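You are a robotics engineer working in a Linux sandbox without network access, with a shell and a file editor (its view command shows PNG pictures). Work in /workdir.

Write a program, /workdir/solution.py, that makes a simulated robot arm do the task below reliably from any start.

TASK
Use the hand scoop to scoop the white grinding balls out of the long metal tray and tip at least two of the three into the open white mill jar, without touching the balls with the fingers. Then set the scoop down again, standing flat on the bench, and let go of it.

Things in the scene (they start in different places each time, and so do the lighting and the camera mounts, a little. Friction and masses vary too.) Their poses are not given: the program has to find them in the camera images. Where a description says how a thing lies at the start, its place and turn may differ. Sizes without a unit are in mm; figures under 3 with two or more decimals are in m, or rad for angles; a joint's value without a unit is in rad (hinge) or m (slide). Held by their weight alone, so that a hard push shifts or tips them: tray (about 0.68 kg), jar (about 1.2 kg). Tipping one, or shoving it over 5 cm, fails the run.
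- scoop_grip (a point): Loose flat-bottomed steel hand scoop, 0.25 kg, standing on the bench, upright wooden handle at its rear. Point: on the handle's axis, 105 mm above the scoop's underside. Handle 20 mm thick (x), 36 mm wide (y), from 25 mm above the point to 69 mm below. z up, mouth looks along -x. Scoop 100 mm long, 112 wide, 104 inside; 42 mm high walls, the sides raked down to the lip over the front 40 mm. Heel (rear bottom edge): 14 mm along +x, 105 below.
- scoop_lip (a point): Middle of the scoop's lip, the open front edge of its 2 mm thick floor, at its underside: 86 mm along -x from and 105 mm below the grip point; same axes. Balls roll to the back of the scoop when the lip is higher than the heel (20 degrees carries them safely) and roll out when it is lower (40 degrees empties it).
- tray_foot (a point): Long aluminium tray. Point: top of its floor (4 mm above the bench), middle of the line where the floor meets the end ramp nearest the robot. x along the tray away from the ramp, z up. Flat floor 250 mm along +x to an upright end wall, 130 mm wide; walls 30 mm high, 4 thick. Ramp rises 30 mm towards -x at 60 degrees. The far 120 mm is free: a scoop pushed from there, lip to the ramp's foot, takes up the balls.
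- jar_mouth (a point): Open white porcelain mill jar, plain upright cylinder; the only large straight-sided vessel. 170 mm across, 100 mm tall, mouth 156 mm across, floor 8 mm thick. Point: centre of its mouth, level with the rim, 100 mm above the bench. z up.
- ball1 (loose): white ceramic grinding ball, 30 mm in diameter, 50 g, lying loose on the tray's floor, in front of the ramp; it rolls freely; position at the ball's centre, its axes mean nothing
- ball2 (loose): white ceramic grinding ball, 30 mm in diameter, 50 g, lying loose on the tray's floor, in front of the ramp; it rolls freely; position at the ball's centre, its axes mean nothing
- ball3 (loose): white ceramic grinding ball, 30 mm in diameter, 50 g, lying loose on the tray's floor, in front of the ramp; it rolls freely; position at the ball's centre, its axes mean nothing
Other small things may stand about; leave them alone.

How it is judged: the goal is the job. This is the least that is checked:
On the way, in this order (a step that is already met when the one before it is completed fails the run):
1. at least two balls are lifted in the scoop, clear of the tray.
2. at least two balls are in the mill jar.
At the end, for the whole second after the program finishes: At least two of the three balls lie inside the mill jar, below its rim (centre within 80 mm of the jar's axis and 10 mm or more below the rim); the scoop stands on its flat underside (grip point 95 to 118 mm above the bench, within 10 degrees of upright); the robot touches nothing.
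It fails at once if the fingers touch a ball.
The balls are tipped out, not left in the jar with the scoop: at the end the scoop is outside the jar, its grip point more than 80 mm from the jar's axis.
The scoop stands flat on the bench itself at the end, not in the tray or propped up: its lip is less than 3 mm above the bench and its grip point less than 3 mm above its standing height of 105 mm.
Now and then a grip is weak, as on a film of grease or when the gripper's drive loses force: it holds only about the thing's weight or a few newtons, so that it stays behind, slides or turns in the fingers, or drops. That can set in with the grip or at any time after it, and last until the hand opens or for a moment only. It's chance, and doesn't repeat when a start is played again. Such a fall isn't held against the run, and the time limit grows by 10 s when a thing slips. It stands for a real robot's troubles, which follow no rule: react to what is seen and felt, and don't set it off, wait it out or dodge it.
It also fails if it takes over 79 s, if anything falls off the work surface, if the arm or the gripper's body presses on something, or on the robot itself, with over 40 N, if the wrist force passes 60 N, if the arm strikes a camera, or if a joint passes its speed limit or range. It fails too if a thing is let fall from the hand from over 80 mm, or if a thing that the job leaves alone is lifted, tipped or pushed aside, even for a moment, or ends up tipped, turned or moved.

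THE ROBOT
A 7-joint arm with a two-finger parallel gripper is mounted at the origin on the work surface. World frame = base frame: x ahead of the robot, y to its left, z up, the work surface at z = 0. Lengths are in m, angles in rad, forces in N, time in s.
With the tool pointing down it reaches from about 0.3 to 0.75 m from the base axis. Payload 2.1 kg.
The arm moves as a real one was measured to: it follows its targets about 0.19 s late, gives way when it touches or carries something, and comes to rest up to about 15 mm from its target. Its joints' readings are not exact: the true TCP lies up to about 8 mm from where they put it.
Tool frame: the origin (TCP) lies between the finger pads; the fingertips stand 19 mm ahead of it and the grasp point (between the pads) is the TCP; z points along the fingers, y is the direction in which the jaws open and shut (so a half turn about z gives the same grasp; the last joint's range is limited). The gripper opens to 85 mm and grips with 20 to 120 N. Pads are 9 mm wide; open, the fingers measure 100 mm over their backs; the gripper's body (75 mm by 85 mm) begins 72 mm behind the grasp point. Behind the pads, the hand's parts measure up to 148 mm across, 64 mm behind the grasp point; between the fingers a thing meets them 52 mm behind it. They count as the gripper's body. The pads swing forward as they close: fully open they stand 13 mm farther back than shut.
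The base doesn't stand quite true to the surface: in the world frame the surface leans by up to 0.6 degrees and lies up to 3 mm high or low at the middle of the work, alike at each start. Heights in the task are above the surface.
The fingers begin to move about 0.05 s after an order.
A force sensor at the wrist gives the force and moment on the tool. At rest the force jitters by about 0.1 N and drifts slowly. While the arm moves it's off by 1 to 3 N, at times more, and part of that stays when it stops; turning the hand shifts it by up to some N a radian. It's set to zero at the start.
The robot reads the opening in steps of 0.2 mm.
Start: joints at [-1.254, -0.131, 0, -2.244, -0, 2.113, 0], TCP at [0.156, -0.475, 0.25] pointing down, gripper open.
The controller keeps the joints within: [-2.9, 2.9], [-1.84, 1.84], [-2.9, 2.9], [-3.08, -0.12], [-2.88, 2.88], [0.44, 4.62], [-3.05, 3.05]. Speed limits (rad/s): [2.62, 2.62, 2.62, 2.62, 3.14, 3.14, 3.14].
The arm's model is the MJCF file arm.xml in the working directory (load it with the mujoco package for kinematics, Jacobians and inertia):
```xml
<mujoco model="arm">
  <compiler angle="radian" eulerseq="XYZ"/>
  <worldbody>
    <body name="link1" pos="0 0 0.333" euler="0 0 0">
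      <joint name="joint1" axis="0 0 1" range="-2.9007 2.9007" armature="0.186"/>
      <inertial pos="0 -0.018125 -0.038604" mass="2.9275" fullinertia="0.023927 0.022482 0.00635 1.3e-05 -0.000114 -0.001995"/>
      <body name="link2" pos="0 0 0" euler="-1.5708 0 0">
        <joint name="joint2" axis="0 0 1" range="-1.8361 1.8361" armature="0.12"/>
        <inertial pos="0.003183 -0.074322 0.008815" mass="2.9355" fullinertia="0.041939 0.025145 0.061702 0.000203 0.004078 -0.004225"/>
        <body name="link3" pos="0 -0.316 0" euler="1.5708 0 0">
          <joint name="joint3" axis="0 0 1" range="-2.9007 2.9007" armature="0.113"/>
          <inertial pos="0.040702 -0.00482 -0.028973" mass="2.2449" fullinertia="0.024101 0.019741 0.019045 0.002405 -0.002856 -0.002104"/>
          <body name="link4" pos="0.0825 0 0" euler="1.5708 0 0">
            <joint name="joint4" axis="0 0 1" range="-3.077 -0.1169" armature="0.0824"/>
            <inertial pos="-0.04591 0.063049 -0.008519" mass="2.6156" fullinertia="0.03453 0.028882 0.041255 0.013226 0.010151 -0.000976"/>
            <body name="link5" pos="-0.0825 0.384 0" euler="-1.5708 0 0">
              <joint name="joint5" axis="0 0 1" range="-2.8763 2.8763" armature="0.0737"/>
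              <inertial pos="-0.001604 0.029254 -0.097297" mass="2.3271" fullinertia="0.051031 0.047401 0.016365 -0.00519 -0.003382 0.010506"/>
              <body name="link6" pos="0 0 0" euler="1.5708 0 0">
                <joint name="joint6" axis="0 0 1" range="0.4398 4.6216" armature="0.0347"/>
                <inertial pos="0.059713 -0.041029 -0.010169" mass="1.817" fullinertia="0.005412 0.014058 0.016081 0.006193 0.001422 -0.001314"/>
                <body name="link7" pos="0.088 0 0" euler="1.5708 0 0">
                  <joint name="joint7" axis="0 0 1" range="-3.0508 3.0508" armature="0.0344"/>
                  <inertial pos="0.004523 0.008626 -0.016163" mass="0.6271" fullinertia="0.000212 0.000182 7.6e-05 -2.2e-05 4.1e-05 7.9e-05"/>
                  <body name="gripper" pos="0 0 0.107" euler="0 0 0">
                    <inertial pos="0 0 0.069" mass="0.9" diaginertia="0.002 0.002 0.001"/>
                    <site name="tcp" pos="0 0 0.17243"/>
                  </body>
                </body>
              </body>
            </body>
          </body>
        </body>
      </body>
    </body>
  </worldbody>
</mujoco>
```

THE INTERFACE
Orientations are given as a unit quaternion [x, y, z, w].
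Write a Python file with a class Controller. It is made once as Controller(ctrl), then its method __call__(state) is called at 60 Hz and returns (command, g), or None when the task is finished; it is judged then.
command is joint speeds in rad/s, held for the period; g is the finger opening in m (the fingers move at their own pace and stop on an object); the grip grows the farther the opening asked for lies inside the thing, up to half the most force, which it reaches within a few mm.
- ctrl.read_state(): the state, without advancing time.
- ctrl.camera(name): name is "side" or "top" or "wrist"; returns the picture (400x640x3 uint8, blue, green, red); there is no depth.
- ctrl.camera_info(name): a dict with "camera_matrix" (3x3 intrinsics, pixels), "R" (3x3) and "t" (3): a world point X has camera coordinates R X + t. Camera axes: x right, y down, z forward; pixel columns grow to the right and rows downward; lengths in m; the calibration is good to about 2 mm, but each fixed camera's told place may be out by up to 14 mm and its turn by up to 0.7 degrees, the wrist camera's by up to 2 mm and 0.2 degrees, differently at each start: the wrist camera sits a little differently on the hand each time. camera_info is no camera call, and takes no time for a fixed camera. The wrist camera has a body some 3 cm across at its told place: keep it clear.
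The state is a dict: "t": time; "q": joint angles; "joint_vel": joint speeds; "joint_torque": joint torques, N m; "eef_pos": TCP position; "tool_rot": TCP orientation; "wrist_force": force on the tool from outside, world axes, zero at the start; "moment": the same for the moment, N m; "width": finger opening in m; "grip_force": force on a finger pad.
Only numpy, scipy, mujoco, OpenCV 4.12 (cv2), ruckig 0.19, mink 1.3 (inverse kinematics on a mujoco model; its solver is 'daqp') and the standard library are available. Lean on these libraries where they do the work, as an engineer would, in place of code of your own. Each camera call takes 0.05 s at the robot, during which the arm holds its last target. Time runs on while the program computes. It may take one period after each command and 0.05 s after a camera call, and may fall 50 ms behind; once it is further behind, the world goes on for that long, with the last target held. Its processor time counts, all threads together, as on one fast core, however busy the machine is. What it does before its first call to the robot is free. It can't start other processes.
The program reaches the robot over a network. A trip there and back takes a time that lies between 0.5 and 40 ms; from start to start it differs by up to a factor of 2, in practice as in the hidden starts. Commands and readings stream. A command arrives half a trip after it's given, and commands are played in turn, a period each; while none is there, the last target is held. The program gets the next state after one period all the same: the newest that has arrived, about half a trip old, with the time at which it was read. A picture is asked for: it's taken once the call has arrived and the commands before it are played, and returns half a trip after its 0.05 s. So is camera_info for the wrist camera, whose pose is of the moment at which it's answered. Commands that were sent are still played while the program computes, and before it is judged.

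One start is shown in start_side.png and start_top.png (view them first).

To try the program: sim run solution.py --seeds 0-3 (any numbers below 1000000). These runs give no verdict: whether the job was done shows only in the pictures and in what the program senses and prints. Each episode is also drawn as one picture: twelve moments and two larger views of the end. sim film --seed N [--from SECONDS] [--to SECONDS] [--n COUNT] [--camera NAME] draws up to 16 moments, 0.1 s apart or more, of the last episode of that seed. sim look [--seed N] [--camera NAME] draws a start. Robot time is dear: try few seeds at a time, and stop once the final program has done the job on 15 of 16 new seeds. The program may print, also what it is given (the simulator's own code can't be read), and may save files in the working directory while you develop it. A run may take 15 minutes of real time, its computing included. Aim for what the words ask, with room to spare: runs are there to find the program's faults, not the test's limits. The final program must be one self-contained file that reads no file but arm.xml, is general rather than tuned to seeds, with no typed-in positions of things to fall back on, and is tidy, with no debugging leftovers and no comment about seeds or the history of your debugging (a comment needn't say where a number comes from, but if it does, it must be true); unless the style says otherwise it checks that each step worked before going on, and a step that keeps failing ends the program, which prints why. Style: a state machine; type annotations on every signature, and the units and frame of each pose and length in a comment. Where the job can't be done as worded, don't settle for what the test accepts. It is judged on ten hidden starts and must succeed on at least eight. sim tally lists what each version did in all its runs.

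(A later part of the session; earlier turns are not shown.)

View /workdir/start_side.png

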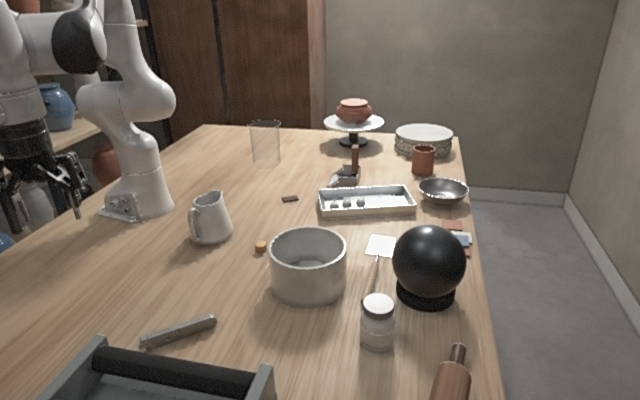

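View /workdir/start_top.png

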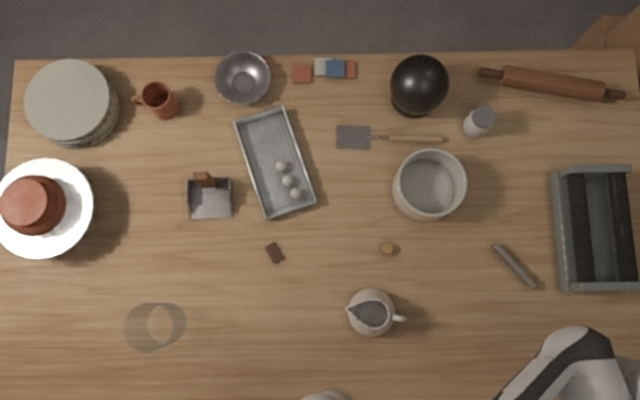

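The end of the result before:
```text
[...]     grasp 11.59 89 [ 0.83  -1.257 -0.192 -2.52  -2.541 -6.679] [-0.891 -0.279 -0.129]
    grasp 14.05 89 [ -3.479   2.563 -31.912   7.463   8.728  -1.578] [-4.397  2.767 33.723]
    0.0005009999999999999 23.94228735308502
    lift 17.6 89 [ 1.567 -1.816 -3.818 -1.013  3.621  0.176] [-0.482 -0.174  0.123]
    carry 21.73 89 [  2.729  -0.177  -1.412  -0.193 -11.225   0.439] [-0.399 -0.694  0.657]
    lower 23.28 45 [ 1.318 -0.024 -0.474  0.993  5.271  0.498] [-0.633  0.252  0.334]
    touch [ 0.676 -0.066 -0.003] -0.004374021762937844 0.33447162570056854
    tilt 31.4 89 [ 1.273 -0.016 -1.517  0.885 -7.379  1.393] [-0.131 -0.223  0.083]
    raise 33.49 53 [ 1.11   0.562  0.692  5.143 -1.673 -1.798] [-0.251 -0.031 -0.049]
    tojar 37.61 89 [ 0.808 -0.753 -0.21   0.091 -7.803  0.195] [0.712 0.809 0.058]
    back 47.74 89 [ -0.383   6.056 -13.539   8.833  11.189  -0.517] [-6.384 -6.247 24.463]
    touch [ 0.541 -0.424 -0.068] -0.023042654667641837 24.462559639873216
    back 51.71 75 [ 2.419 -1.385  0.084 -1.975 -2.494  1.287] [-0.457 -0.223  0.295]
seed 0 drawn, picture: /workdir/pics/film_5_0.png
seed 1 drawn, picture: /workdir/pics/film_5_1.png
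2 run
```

```bash
cd /workdir; cat > dev/show.py <<'E'
import cv2,numpy as np,pickle,sys
log,p=pickle.load(open(sys.argv[1],'rb')); out=[]
a,b=(int(sys.argv[2]),int(sys.argv[3])) if len(sys.argv)>2 else (0,99)
for x in [x for x in p if x[0]=='wrist'][a:b]:
    im=x[2]['image'].copy(); cv2.putText(im,f"{x[1]} {x[3]['t']:.1f}",(5,20),0,.7,(0,255,0),2); out.append(im)
while len(out)%3: out.append(out[0]*0)
cv2.imwrite('m.png',np.vstack([np.hstack(out[i:i+3]) for i in range(0,len(out),3)]))
E
python3 dev/show.py data/p2_364571.pk 4 16; python3 -c "
import pickle,numpy as np
np.set_printoptions(precision=1,suppress=True,linewidth=170)
log,p=pickle.load(open('data/p2_364571.pk','rb'))
for l in log[::12]:
    if l['t']<6.5 or 12<l['t']<15 or l['t']>21.5 and l['t']<29 or 33<l['t']<41: print('%.1f'%l['t'],l['ph'],l['eef_pos']*1e3,l['e']*1e3,l['trim']*1e3,l['wrist_force'],'%.1f %.0f %.2f'%(l['width']*1e3,l['grip_force'],l['q'][3]))
"
```

View /workdir/m.png

View /workdir/pics/film_5_0.png

```text
0.0  [ 155.7 -475.   249.7] [0. 0. 0. 0. 0. 0.] [0. 0. 0. 0. 0. 0.] [0. 0. 0.] 85.3 0 -2.24
0.5 jar [ 155.7 -475.   249.7] [ 0.  0.  0.  0. -0. -0.] [ 0.  0.  0.  0.  0. -0.] [-0.1  0.1  0.1] 85.0 0 -2.24
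0.7 jar [ 160.6 -473.4  249.7] [ 2.1  0.2  0.5 -0.  -0.  -1.6] [ 0.3  0.1  0.1  0.  -0.  -0.6] [-1.7  0.   0.4] 85.0 0 -2.24
0.9 jar [ 200.5 -460.5  251.3] [ 5.3 -1.3  2.3  3.3  1.1 -4.9] [ 2.5 -0.2  0.9  0.4  0.1 -1.8] [-2.2 -1.3 -1.3] 85.0 0 -2.24
1.1 jar [ 288.4 -436.2  260.3] [  2.5  -3.1  -0.1  18.   10.4 -20.5] [ 4.5 -1.2  1.6  6.2  3.  -7.9] [-0.7  2.  -0.1] 85.0 0 -2.17
1.3 jar [ 395.  -403.   272.6] [  2.4  -8.2  -4.3  17.6  16.7 -35.9] [  5.4  -4.1   0.3  15.8  10.2 -23.6] [ 0.5  0.4 -0.1] 85.0 0 -2.01
1.5 jar [ 489.5 -376.7  280.4] [  5.3  -8.8  -4.6   6.3  12.2 -24.9] [  7.5  -8.7  -2.2  21.8  17.8 -38.8] [ 2.5 -0.1 -0.1] 85.0 0 -1.78
1.7 jar [ 553.4 -365.7  278.8] [ 3.2 -3.4  1.7 -6.5 -0.6 -7.5] [  9.9 -11.8  -3.   21.4  20.6 -46.8] [ 3.7 -1.1  0.4] 85.0 0 -1.54
1.9 jar [ 579.9 -368.7  273.1] [ -4.3   4.6   8.8 -13.8  -9.9  13.6] [  9.5 -11.4  -0.   15.8  17.4 -44.9] [ 2.8 -1.  -0.2] 85.0 0 -1.40
2.1 jar [ 583.9 -374.3  274.6] [ -7.9  10.3   7.4 -11.8  -9.5  25.4] [  6.   -7.3   4.4   9.1  12.1 -34. ] [ 1.2 -1.3 -0.4] 85.0 0 -1.36
2.3 jar [ 585.2 -374.5  278.7] [-9.2 10.5  3.3 -8.3 -4.1 24.6] [  1.7  -1.9   6.9   4.3   9.  -21.3] [ 1.2 -1.   0. ] 85.0 0 -1.36
2.5 jar [ 585.6 -371.3  282.9] [-9.6  7.3 -0.9 -6.1 -0.6 20.4] [ -3.2   2.6   7.4   0.9   8.2 -10.1] [ 1.7 -0.9  0. ] 85.0 0 -1.37
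2.7 jar [ 581.  -365.2  284.8] [-5.   1.2 -2.8 -8.9 -5.6 16.4] [-6.9  4.7  6.3 -2.7  6.8 -1. ] [ 1.5 -1.  -0.2] 85.0 0 -1.39
2.9 jar [ 575.4 -361.   284.8] [  0.6  -3.   -2.8 -11.7 -10.6  15.4] [-7.8  4.   4.8 -8.2  2.3  6.8] [ 1.2 -1.3  0.1] 85.0 0 -1.42
3.1 jar [ 573.8 -359.9  283.4] [ 2.2 -4.1 -1.4 -9.3 -6.9 10.7] [ -6.9   2.1   3.8 -13.5  -2.2  13.4] [ 1.5 -0.8 -0. ] 85.0 0 -1.45
3.4 tray [ 574.5 -360.7  281.3] [ 1.5 -3.3  0.7 -5.1 -0.5  2.8] [ -5.9   0.1   3.6 -17.2  -4.1  16.9] [ 1.4 -1.2  0.2] 85.0 0 -1.46
3.5 tray [ 574.8 -361.4  281.3] [ 1.2 -2.6  0.7 -3.7  1.3  0.5] [ -5.2  -1.3   3.9 -19.3  -3.9  17.7] [ 1.5 -1.1 -0. ] 85.0 0 -1.46
3.8 tray [ 576.1 -353.6  279.8] [-0.3  1.2  1.3 -3.   2.2 -1.6] [ -4.9  -2.    4.4 -20.9  -2.9  17.2] [ 1.1 -2.8 -0.3] 85.0 0 -1.48
4.0 tray [ 583.3 -301.4  274.6] [ -8.1   7.6   1.8  -4.2  -1.3 -17.4] [ -6.9   0.6   5.3 -22.7  -2.5  13.1] [ 1.4 -2.4 -0.8] 85.0 0 -1.58
4.2 tray [ 590.  -192.8  269.1] [-15.8   0.1  -0.6  -5.5  -8.2 -22.2] [-13.4   3.1   5.7 -25.2  -5.    2.3] [ 2.6 -3.4 -0.8] 85.0 0 -1.75
4.3 tray [580.5 -69.9 262.9] [ -7.4 -14.6  -2.9   0.6 -13.  -16.6] [-19.8  -1.1   4.6 -26.8 -10.7  -7.5] [ 1.9  0.3 -1.3] 85.0 0 -1.91
4.5 tray [562.4   4.8 256.3] [  9.9 -14.   -2.3   9.2 -10.3  -7.5] [-18.7  -9.1   3.2 -23.9 -16.7 -13.4] [ 1.6  3.4 -1.1] 85.0 0 -2.01
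4.8 tray [555.8  16.8 252.5] [16.2 -1.3 -0.4 10.3 -3.   3.8] [-11.4 -12.8   2.6 -18.8 -20.  -14.5] [ 0.4 -0.4  0.4] 85.0 0 -2.04
5.0 tray [558.    7.3 252.5] [14.   8.7 -0.5 10.4  5.1 21.3] [ -3.9 -10.5   2.4 -13.7 -19.2  -7.5] [ 1.2 -0.6 -0. ] 85.0 0 -2.04
5.2 tray [559.8   6.  252.7] [12.2 10.  -0.7 10.3  8.6 22.8] [  2.7  -5.6   2.1  -8.5 -15.5   4.2] [ 0.  -0.6 -0.6] 85.0 0 -2.04
5.3 tray [565.5   7.6 252.7] [ 6.5  8.4 -0.7 10.2 11.5 14. ] [  7.4  -0.9   1.7  -3.4 -10.4  13.4] [ 1.1 -0.3  0.6] 85.0 0 -2.02
5.5 tray [572.2  11.5 251.4] [-0.2  4.5  0.6 10.1 13.2  3.8] [ 8.8  2.3  1.7  1.7 -4.1 17.6] [ 1.  -0.3  0.7] 85.0 0 -2.00
5.8 tray [576.6  14.2 250.2] [-4.6  1.8  1.8 10.1 13.7 -2.3] [ 7.4  3.7  2.3  6.8  2.7 17.6] [ 1.2 -0.6 -0. ] 85.0 0 -1.99
6.0 tray [577.1  14.8 250.2] [-5.1  1.2  1.8  9.6 10.3 -4. ] [ 4.8  4.4  3.3 11.8  8.9 15.8] [ 1.4 -0.5 -0. ] 85.0 0 -1.98
6.2 scoop [575.1  16.  250.8] [-3.1 -0.   1.2  4.3  1.9 -2.5] [ 2.7  4.7  4.  15.5 12.1 14.1] [ 0.7 -0.5  0. ] 85.0 0 -1.98
6.4 scoop [574.5  16.6 250.7] [-2.5 -0.6  1.3  2.1 -0.5 -2.7] [ 1.3  4.6  4.6 17.  12.3 13. ] [ 0.8 -0.8 -0.1] 85.0 0 -1.98
12.2 grasp [624.7 326.5  92.7] [ 5.1  2.9  3.2  4.9 -6.2  2.9] [  3.4  -0.9  -0.8  -1.5 -15.1   6.2] [-0.1  0.2 -0.5] 85.0 0 -1.53
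12.4 grasp [626.4 327.4  92.2] [ 3.4  2.   3.7  2.  -0.7  2.9] [  5.5   0.3   1.2   0.2 -16.8   7.7] [-0.6  0.6 -0.1] 85.0 0 -1.53
12.6 grasp [628.4 328.5  94.5] [ 1.3  0.9  1.4 -0.4  3.9  2.9] [  6.7   1.    2.5   0.6 -16.    9.1] [-0.3  0.3 -0.1] 85.0 0 -1.53
12.9 grasp [630.6 329.6  97. ] [-0.8 -0.2 -1.  -2.9  8.7  2.9] [  6.6   1.1   2.4  -0.5 -12.3  10.5] [-0.4  0.1 -0.1] 76.7 0 -1.52
13.1 grasp [630.7 329.7  97.2] [-0.9 -0.3 -1.2 -3.1  9.1  2.9] [ 6.2  1.   1.8 -2.1 -7.8 12. ] [-0.1  0.2 -0.1] 46.6 0 -1.52
13.3 grasp [630.9 329.7  97.2] [-1.1 -0.3 -1.3 -3.3  9.4  2.9] [ 5.7  0.9  1.2 -3.6 -3.3 13.4] [ 0.4  0.6 -1.2] 18.7 59 -1.52
13.5 grasp [631.  329.8  97.2] [-1.2 -0.4 -1.3 -3.2  9.2  2.8] [ 5.1  0.7  0.5 -5.2  1.4 14.9] [-0.7 -0.1  0.7] 18.7 59 -1.52
13.7 grasp [631.1 329.9  97.2] [-1.3 -0.4 -1.3 -2.5  7.9  2. ] [ 4.5  0.5 -0.1 -6.7  5.6 16.1] [-0.3 -0.3  0.9] 18.7 59 -1.52
13.9 lift [631.3 329.9  97.2] [-1.5 -0.5 -1.3 -1.3  5.6  0.6] [ 3.7  0.2 -0.8 -7.5  8.9 16.6] [-0.4 -0.2  1.3] 18.7 59 -1.51
14.1 lift [631.  329.8  97.4] [-1.2 -0.4 -0.1  0.   3.2 -0.3] [ 3.  -0.  -1.3 -8.  11.3 16.7] [-0.2  0.4 -2. ] 18.7 59 -1.51
14.3 lift [630.5 329.5 102.7] [-0.7 -0.1 11.4  5.  -6.4 -1.2] [ 2.8 -0.   1.5 -6.4 10.  16.3] [-0.5  0.1 -2.9] 18.7 59 -1.49
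14.5 lift [633.8 331.2 127.8] [-4.  -1.8 15.4  4.4 -5.  -1.2] [ 1.5 -0.5  9.1 -3.9  6.8 15.6] [ 0.1 -0.1 -2.6] 18.7 59 -1.46
14.7 lift [634.3 331.4 160.1] [-4.5 -2.   3.1  0.9  1.8 -1.1] [-0.8 -1.6 13.8 -2.6  6.1 15.1] [-0.5 -0.2 -1.4] 18.7 59 -1.44
14.9 lift [632.8 330.6 173.2] [-3.  -1.2 -7.3 -0.1  3.8 -1.1] [-2.6 -2.3 12.1 -2.6  7.8 14.5] [-0.7 -0.3 -1.5] 18.7 59 -1.44
21.7 lower [674.9 -12.  113.9] [ 0.3  0.  -0.7 -0.3  8.  -3.6] [  8.7  -0.6   5.4 -12.4 -14.1   9.6] [ 0.6 -0.5 -2.2] 18.7 59 -1.70
21.9 lower [675.9 -12.  112.9] [-0.7  0.  -1.4 -0.3  8.1 -3.6] [  8.5  -0.6   4.9 -12.5  -9.7   7.8] [ 0.8 -0.2 -1.7] 18.7 59 -1.70
22.1 lower [675.3 -12.  108.1] [-0.1  0.  -0.6 -0.4  2.1 -3.6] [  8.3  -0.6   4.3 -12.7  -7.2   6. ] [ 0.9 -0.6 -1.4] 18.7 59 -1.69
22.3 lower [674.4 -12.  103.1] [ 0.8  0.   0.4 -0.5 -4.4 -3.6] [  8.5  -0.6   4.4 -12.9  -7.9   4.2] [ 1.   0.1 -2.1] 18.7 59 -1.69
22.5 lower [674.5 -12.  100.8] [ 0.7  0.  -1.3 -0.4 -6.2 -3.8] [  9.   -0.6   4.4 -13.1 -11.1   2.4] [ 1.1 -0.1 -1.6] 18.7 59 -1.69
22.7 lower [675. -12. 101.] [ 0.1  0.  -0.3 -0.3 -4.8 -3.8] [  9.1  -0.5   3.6 -13.3 -13.8   0.4] [ 0.9 -0.1 -2.1] 18.7 59 -1.69
23.0 push [675.8 -12.  100.7] [-0.6  0.  -0.1 -0.3 -2.3 -3.8] [  9.   -0.5   2.8 -13.4 -15.3  -1.5] [ 0.8 -0.3 -1.9] 18.7 59 -1.69
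23.2 push [676.2 -12.  100.7] [-1.2  0.1 -0.  -0.2 -0.7 -3.8] [  8.5  -0.5   2.  -13.5 -16.   -3.4] [ 0.4 -0.3 -1.3] 18.7 59 -1.69
23.4 push [676.6 -12.  100.6] [-3.7  0.5  0.  -0.2  0.6 -3.8] [  7.3  -0.4   1.4 -13.6 -16.   -5.3] [ 0.5 -0.3 -0.1] 18.7 59 -1.69
23.6 push [676.6 -11.8 100.5] [-9.3  1.4  0.2 -0.2  4.2 -2.4] [  4.1   0.1   2.  -13.7 -15.   -6.9] [ 1.4 -0.4  2.2] 18.7 59 -1.69
23.8 push [671.8 -10.5 100.4] [-14.3   2.    0.3   0.5  13.2  -0.8] [ -2.2   1.    2.7 -13.6 -10.   -7.7] [ 3.  -0.2  2.9] 18.7 59 -1.73
24.0 push [655.6  -6.6 100.4] [-11.5   0.7   0.3   0.1   8.6   0.2] [ -8.8   1.7   3.3 -13.5  -4.3  -7.8] [ 2.3 -1.   2.4] 18.7 59 -1.80
24.2 push [633.4  -2.  100.4] [-5.8 -0.8  0.2 -0.4  1.1  0.6] [-13.1   1.7   3.7 -13.5  -2.   -7.6] [ 1.6 -0.3  1.7] 18.7 59 -1.89
24.4 push [610.1   1.9 100.5] [-0.6 -1.1  0.2 -0.8 -4.2  0.9] [-14.5   1.1   4.2 -13.9  -3.   -7.2] [ 1.  -0.5  0.9] 18.7 59 -1.98
24.6 push [588.6   5.  100.5] [ 2.6 -0.7  0.2 -0.8 -6.   1.2] [-13.9   0.7   4.6 -14.3  -5.6  -6.7] [ 1.7 -0.4  1.5] 18.7 59 -2.06
24.8 push [570.3   7.9 100.5] [ 4.1 -0.3  0.2 -0.8 -5.9  1.3] [-12.1   0.5   4.7 -14.7  -8.6  -6. ] [ 0.5 -0.5  0.8] 18.7 59 -2.13
25.0 push [556.1  10.4 100.5] [ 4.2 -0.   0.2 -0.3 -4.2  1. ] [-10.    0.4   4.6 -15.  -11.1  -5.5] [ 1.  -0.8  0.5] 18.7 59 -2.19
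25.2 push [548.8  11.8 100.3] [1.2 0.6 0.3 0.9 4.9 0.5] [ -8.7   0.5   4.1 -14.8 -10.6  -5.1] [ 2.1 -1.  -0.3] 18.7 59 -2.22
25.4 push [542.6  13.  100.3] [1.1 0.6 0.3 1.  4.  0. ] [ -8.3   0.9   3.9 -14.3  -8.1  -5. ] [ 1.3 -0.4 -0.2] 18.7 59 -2.25
25.6 push [538.9  13.8 100.4] [ 2.2  0.2  0.3  1.   1.2 -0.4] [ -7.4   1.    3.7 -13.8  -7.   -5.1] [ 2.  -0.5 -0.4] 18.7 59 -2.26
25.8 push [538.5  14.  100.4] [ 2.2  0.2  0.3  1.1  0.9 -0.4] [ -6.3   1.1   3.5 -13.3  -6.5  -5.3] [ 1.8 -0.3  0.2] 18.7 59 -2.26
26.0 push [538.5  14.  100.4] [ 2.2  0.2  0.3  1.   0.9 -0.4] [ -5.2   1.2   3.4 -12.8  -6.1  -5.5] [ 1.6 -0.4  0.3] 18.7 59 -2.26
26.3 tilt [538.5  14.  100.4] [ 2.2  0.2  0.   1.1  0.9 -0.4] [ -4.    1.3   3.3 -12.2  -5.7  -5.7] [ 1.8 -0.5  0.2] 18.7 59 -2.26
26.5 tilt [538.5  14.  100.4] [ 2.2  0.2  0.   1.1  0.9 -0.4] [ -2.9   1.4   3.3 -11.7  -5.2  -5.9] [ 1.6 -0.4  0.4] 18.7 59 -2.26
26.7 tilt [538.4  14.  100.5] [ 2.8  0.1  0.2  2.7  8.7 -0.4] [ -1.7   1.4   3.3 -10.9  -3.5  -6.1] [ 1.5  0.2 -0.9] 18.7 59 -2.26
26.9 tilt [535.8  13.8 101.7] [ 7.9 -0.3  0.3 12.  13.2 -0.4] [ 1.1  1.4  3.5 -7.4  2.3 -6.3] [ 0.8 -0.4 -3.2] 18.7 58 -2.23
27.1 tilt [538.1  12.9 104.1] [10.1 -0.2 -0.1 23.5  9.8  7.3] [ 5.7  1.3  3.5  2.1  8.4 -5.1] [ 0.8 -0.2 -3.6] 18.7 59 -2.13
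27.3 tilt [546.5  11.3 105.7] [ 6.7  0.4 -0.2 22.1  8.4 11.9] [10.1  1.3  3.4 13.9 12.7  0.3] [ 1.3 -0.2 -4.1] 18.7 59 -2.00
27.5 tilt [557.1   9.4 104.6] [-0.4  1.6  1.6 13.2  7.3  8.6] [11.6  1.8  3.7 22.7 16.7  5.5] [ 1.  -0.4 -3.5] 18.7 59 -1.88
27.7 tilt [564.1   9.1 101.6] [-6.   1.6  4.8  4.5  0.5  3.4] [ 9.7  2.7  5.4 26.9 18.8  8.4] [ 1.2 -0.1 -3.9] 18.7 59 -1.81
27.9 tilt [565.3  10.1 101.1] [-7.1  0.7  5.3 -0.8 -6.9 -0.4] [ 6.2  3.2  8.1 27.5 16.8  9. ] [ 0.4 -0.5 -3.6] 18.7 59 -1.80
28.1 tilt [565.   10.4 101.5] [-6.9  0.4  4.9 -2.3 -8.4 -1.4] [ 2.7  3.5 10.5 26.6 12.8  8.4] [ 1.  -0.3 -3.6] 18.7 59 -1.80
28.3 tilt [565.2  10.4 101.9] [-7.   0.4  4.5 -2.4 -7.7 -1.5] [-0.7  3.7 12.9 25.4  8.7  7.7] [ 0.2 -0.1 -4.3] 18.7 59 -1.80
28.5 tilt [565.4  10.4 104.4] [-7.2  0.4  2.  -2.4 -4.2 -1.5] [-4.4  3.8 14.6 24.2  5.8  6.9] [ 0.6 -0.3 -4.1] 18.7 59 -1.80
28.7 tilt [562.2  10.4 107. ] [-4.   0.3 -0.6 -2.4 -4.5 -1.5] [-7.2  4.  14.8 23.   3.8  6.2] [ 1.2 -0.5 -3.5] 18.7 59 -1.81
28.9 tilt [557.8  10.4 108.4] [ 0.4  0.3 -2.  -2.4 -7.5 -1.5] [-8.   4.2 14.1 21.8  0.8  5.5] [ 0.7 -0.1 -3.7] 18.7 59 -1.83
33.0 tojar [ 606.3 -220.4  214.7] [-1.2  0.1  0.8  2.8 17.4 -1.5] [ 9.7 -4.4  6.2 -5.5 -1.1 20.6] [ 1.2 -0.4 -4.1] 18.7 59 -1.43
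33.2 tojar [ 616.4 -272.9  214.8] [-0.3 -1.1  0.5  1.3 10.4 -3.3] [ 9.2 -4.7  6.6 -4.3  6.2 19.3] [ 3.4 -0.1 -4.4] 18.7 59 -1.26
33.4 tojar [ 618.5 -317.1  210. ] [  7.5  -5.5   5.  -15.6 -25.1  -3.1] [10.2 -5.9  7.  -6.2  5.5 17.6] [ 2.8 -2.   1. ] 18.7 59 -1.05
33.6 tojar [ 615.8 -352.3  196. ] [ 18.3 -10.5  18.8 -34.5 -60.7  -5. ] [ 19.9 -11.7  16.3 -25.9 -29.6  15.5] [ 3.4 -0.7 -3.1] 18.7 60 -0.83
33.8 tojar [ 625.1 -382.4  206.4] [ 15.   -9.8   8.4  -8.8 -18.3  -1.7] [ 27.1 -16.1  22.4 -34.4 -45.1  13.9] [ 3.7 -2.4 -1.5] 18.7 60 -0.68
34.0 tojar [ 627.7 -398.6  217.4] [ 16.  -11.5  -2.8  10.2  10.1  -0.6] [ 30.  -21.8  24.3 -34.7 -48.3  13.5] [-0.6 -0.9 -3.9] 18.7 60 -0.65
34.2 tojar [ 629.9 -408.2  231.3] [ 15.4  -9.6 -16.7  27.8  36.5   1.3] [ 30.  -27.   18.6 -23.7 -34.3  13.6] [ 0.1 -0.3 -5. ] 18.7 59 -0.64
34.4 tojar [ 628.4 -412.9  233.1] [ 17.2  -6.2 -18.5  30.6  41.1   2.7] [ 30.  -30.    9.6  -8.7 -14.4  14.7] [ 0.  -0.3 -5.7] 18.7 60 -0.64
34.6 tojar [ 620.8 -410.5  223.6] [24.7 -8.5 -9.  11.4 13.   0.8] [ 30.  -30.    1.8   3.5   1.8  15.6] [-1.4 -0.1 -2.5] 18.7 60 -0.64
34.8 tojar [ 619.5 -408.3  195.8] [ 26.1 -10.8  18.8  -7.1 -14.3  -2.2] [ 30.  -30.    6.1   2.8  -1.1  15.4] [ 0.4 -0.1  4.8] 18.7 60 -0.60
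35.0 tojar [ 620.  -409.1  196.7] [ 25.5 -10.   17.9  -5.4 -12.2  -1.9] [ 30.  -30.   15.2  -0.   -7.4  14.4] [ 1.1 -0.1 -0.7] 18.7 59 -0.59
35.2 tojar [ 619.9 -409.6  197.2] [ 25.6  -9.5  17.4  -5.  -11.7  -1.2] [ 30.  -30.   24.   -2.7 -13.4  13.6] [ 0.9 -0.3 -3.7] 18.7 59 -0.59
35.4 tojar [ 620.4 -410.6  199.6] [25.1 -8.5 15.  -2.5 -7.8 -0.5] [ 30.  -30.   30.   -4.7 -18.5  13.2] [ 0.4 -0.6 -4. ] 18.7 59 -0.58
35.6 tojar [ 621.6 -411.8  204.2] [23.9 -7.3 10.4  2.2 -0.7 -0. ] [ 30.  -30.   30.   -4.6 -20.4  13.1] [ 1.  -0.4 -3.2] 18.7 59 -0.57
35.9 pour [ 620.  -411.   205.2] [25.6 -8.   9.4 -0.9 -5.3  0.4] [ 30.  -30.   30.   -3.6 -20.8  13.2] [-0.3  0.1 -4.3] 18.7 59 -0.57
36.1 pour [ 620.2 -411.4  206. ] [25.3 -7.6  8.6 -0.1 -4.2  0.6] [ 30.  -30.   30.   -3.9 -23.3  13.4] [ 1.1 -0.6 -3.5] 18.7 59 -0.56
36.3 pour [ 623.8 -414.1  211.8] [20.4 -4.2  2.2 -0.2 -4.8 -0.2] [ 30.  -30.   30.   -4.2 -25.9  13.7] [-0.7 -0.  -6.2] 18.7 59 -0.54
36.5 pour [ 649.  -431.1  244.4] [ -9.1  15.6 -32.5  37.7  50.3  -2.5] [ 29.3 -26.9  23.3   5.3 -14.2  13. ] [ 2.4 -1.7 -5.2] 18.7 59 -0.54
36.7 pour [ 675.5 -449.   279.6] [-43.8  38.8 -69.2  60.3  80.3  -2.1] [ 16.3 -13.4  -4.9  30.   18.7  11.9] [ 0.5 -0.7 -7.3] 18.7 59 -0.63
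36.9 pour [ 729.3 -482.8  395.3] [-109.9   80.3 -181.   188.8  279.    -1.4] [-23.9  17.7 -30.   80.   80.   11. ] [ 4.2 -2.4 -4.4] 18.7 59 -0.80
37.1 pour [ 733.1 -478.5  604.4] [-128.6   85.4 -388.8  328.1  516.2   -3.9] [-30.   30.  -30.   80.   80.    9.8] [ 2.5 -4.9  4.1] 18.7 59 -0.96
37.3 pour [ 699.5 -443.1  729.4] [-109.8   59.4 -516.2  370.9  618.8  -12.7] [-30.   30.  -30.   80.   80.    5.7] [-0.3  0.5  9.7] 18.7 59 -1.17
37.5 pour [ 701.1 -440.7  658. ] [-123.4   64.6 -449.5  299.   533.2  -13. ] [-30.   30.  -30.   80.   80.   -1.4] [ 2.1 -3.5  3. ] 18.7 59 -1.45
37.7 pour [ 694.5 -435.3  475.3] [-124.2   63.8 -271.   163.8  336.8   -3.8] [-30.   30.  -30.   80.   80.   -5.5] [ 5.4 -3.6  0.1] 18.7 59 -1.77
37.9 pour [ 630.4 -394.3  271.7] [-62.7  24.4 -69.2   3.7  78.    4.6] [-30.  30. -30.  80.  80.  -5.] [ 2.  -4.1  2.5] 18.7 59 -2.10
38.1 pour [ 548.6 -351.   153. ] [ 18.9 -18.7  49.4 -84.9 -89.2  17.4] [-27.8  26.5 -19.9  50.8  58.8   0.6] [ 0.8 -3.6 -5.4] 18.7 59 -2.35
38.3 pour [ 542.2 -347.6  159.3] [ 25.4 -22.2  43.1 -68.1 -79.8  10.9] [-15.   15.6   5.5  11.6  14.4   8.9] [ 2.1 -0.3 -2.4] 18.7 59 -2.39
38.5 pour [ 548.9 -354.   191.1] [ 18.6 -15.7  11.4 -32.3 -37.9   0.2] [ -4.2   6.1  18.3 -12.6 -14.3  11.1] [ 0.9 -1.2 -0.4] 18.7 60 -2.38
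38.8 pour [ 557.6 -362.2  212.3] [10.  -7.6 -9.9 -5.6 -2.3 -6.1] [  2.8   0.6  17.5 -20.8 -22.7   9.5] [ 1.9 -1.  -0.9] 18.7 60 -2.36
39.0 pour [ 560.9 -363.2  213.1] [  6.7  -6.5 -10.7  -0.1  -0.1 -11.6] [  7.   -2.9  11.9 -22.2 -22.5   5.4] [ 0.9 -0.7 -1.5] 18.7 60 -2.35
39.2 pour [ 571.  -364.3  210.8] [ -0.3  -7.4  -5.5  14.4   6.1 -20.2] [  8.3  -6.4   7.6 -17.8 -21.2  -3.2] [ 0.4  0.4 -1.8] 18.7 59 -2.32
39.4 pour [ 578.3 -372.3  209.9] [  2.4  -5.8   3.6   6.4   5.5 -12.1] [  8.6  -9.7   7.7 -12.5 -18.3 -11.4] [ 0.7 -0.5 -1.8] 18.7 59 -2.21
39.6 pour [ 591.1 -383.   223.5] [ 5.4 -5.1 -0.9  0.5 13.1 -5.7] [ 10.7 -12.3   8.8 -11.1 -13.9 -15.5] [ 0.9 -0.5 -2.2] 18.7 59 -2.01
39.8 pour [ 601.2 -389.2  230.1] [ 12.   -9.4  -2.  -12.    5.   -2.8] [ 14.5 -15.5   6.8 -12.8  -6.9 -17.5] [ 1.1 -1.8  0.5] 18.7 59 -1.73
40.0 pour [ 590.2 -382.3  185. ] [ 36.1 -24.5  44.5 -66.8 -81.1  -0.3] [ 26.6 -24.1  16.4 -32.1 -24.7 -18.2] [ 1.5 -3.7 -1.4] 18.7 60 -1.48
40.2 pour [ 576.2 -375.5  115.1] [  56.9  -35.7  114.1 -135.6 -197.     1.7] [ 30.  -30.   30.  -80.  -80.  -18.5] [ 0.6  1.5 -4.6] 18.7 59 -1.24
40.5 back [ 654.6 -431.   219.3] [-19.9  18.8   9.8  31.7  34.8   2.6] [ 27.4 -26.9  30.  -77.2 -77.5 -17.7] [ 5.  -0.3  2. ] 18.5 62 -0.91
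40.7 back [ 663.5 -436.7  269.7] [-28.8  25.4 -40.7  71.   95.2   4.2] [ 13.5 -14.8  16.3 -46.1 -36.6 -16. ] [ 2.1 -1.9  1.4] 18.5 62 -0.88
40.9 back [ 654.2 -422.2  242.4] [-19.5  20.3 -13.4  38.5  46.6   8.1] [  1.4  -3.2   1.9 -18.    0.  -12.8] [ 0.7 -2.3 -2.1] 18.5 62 -0.95
```

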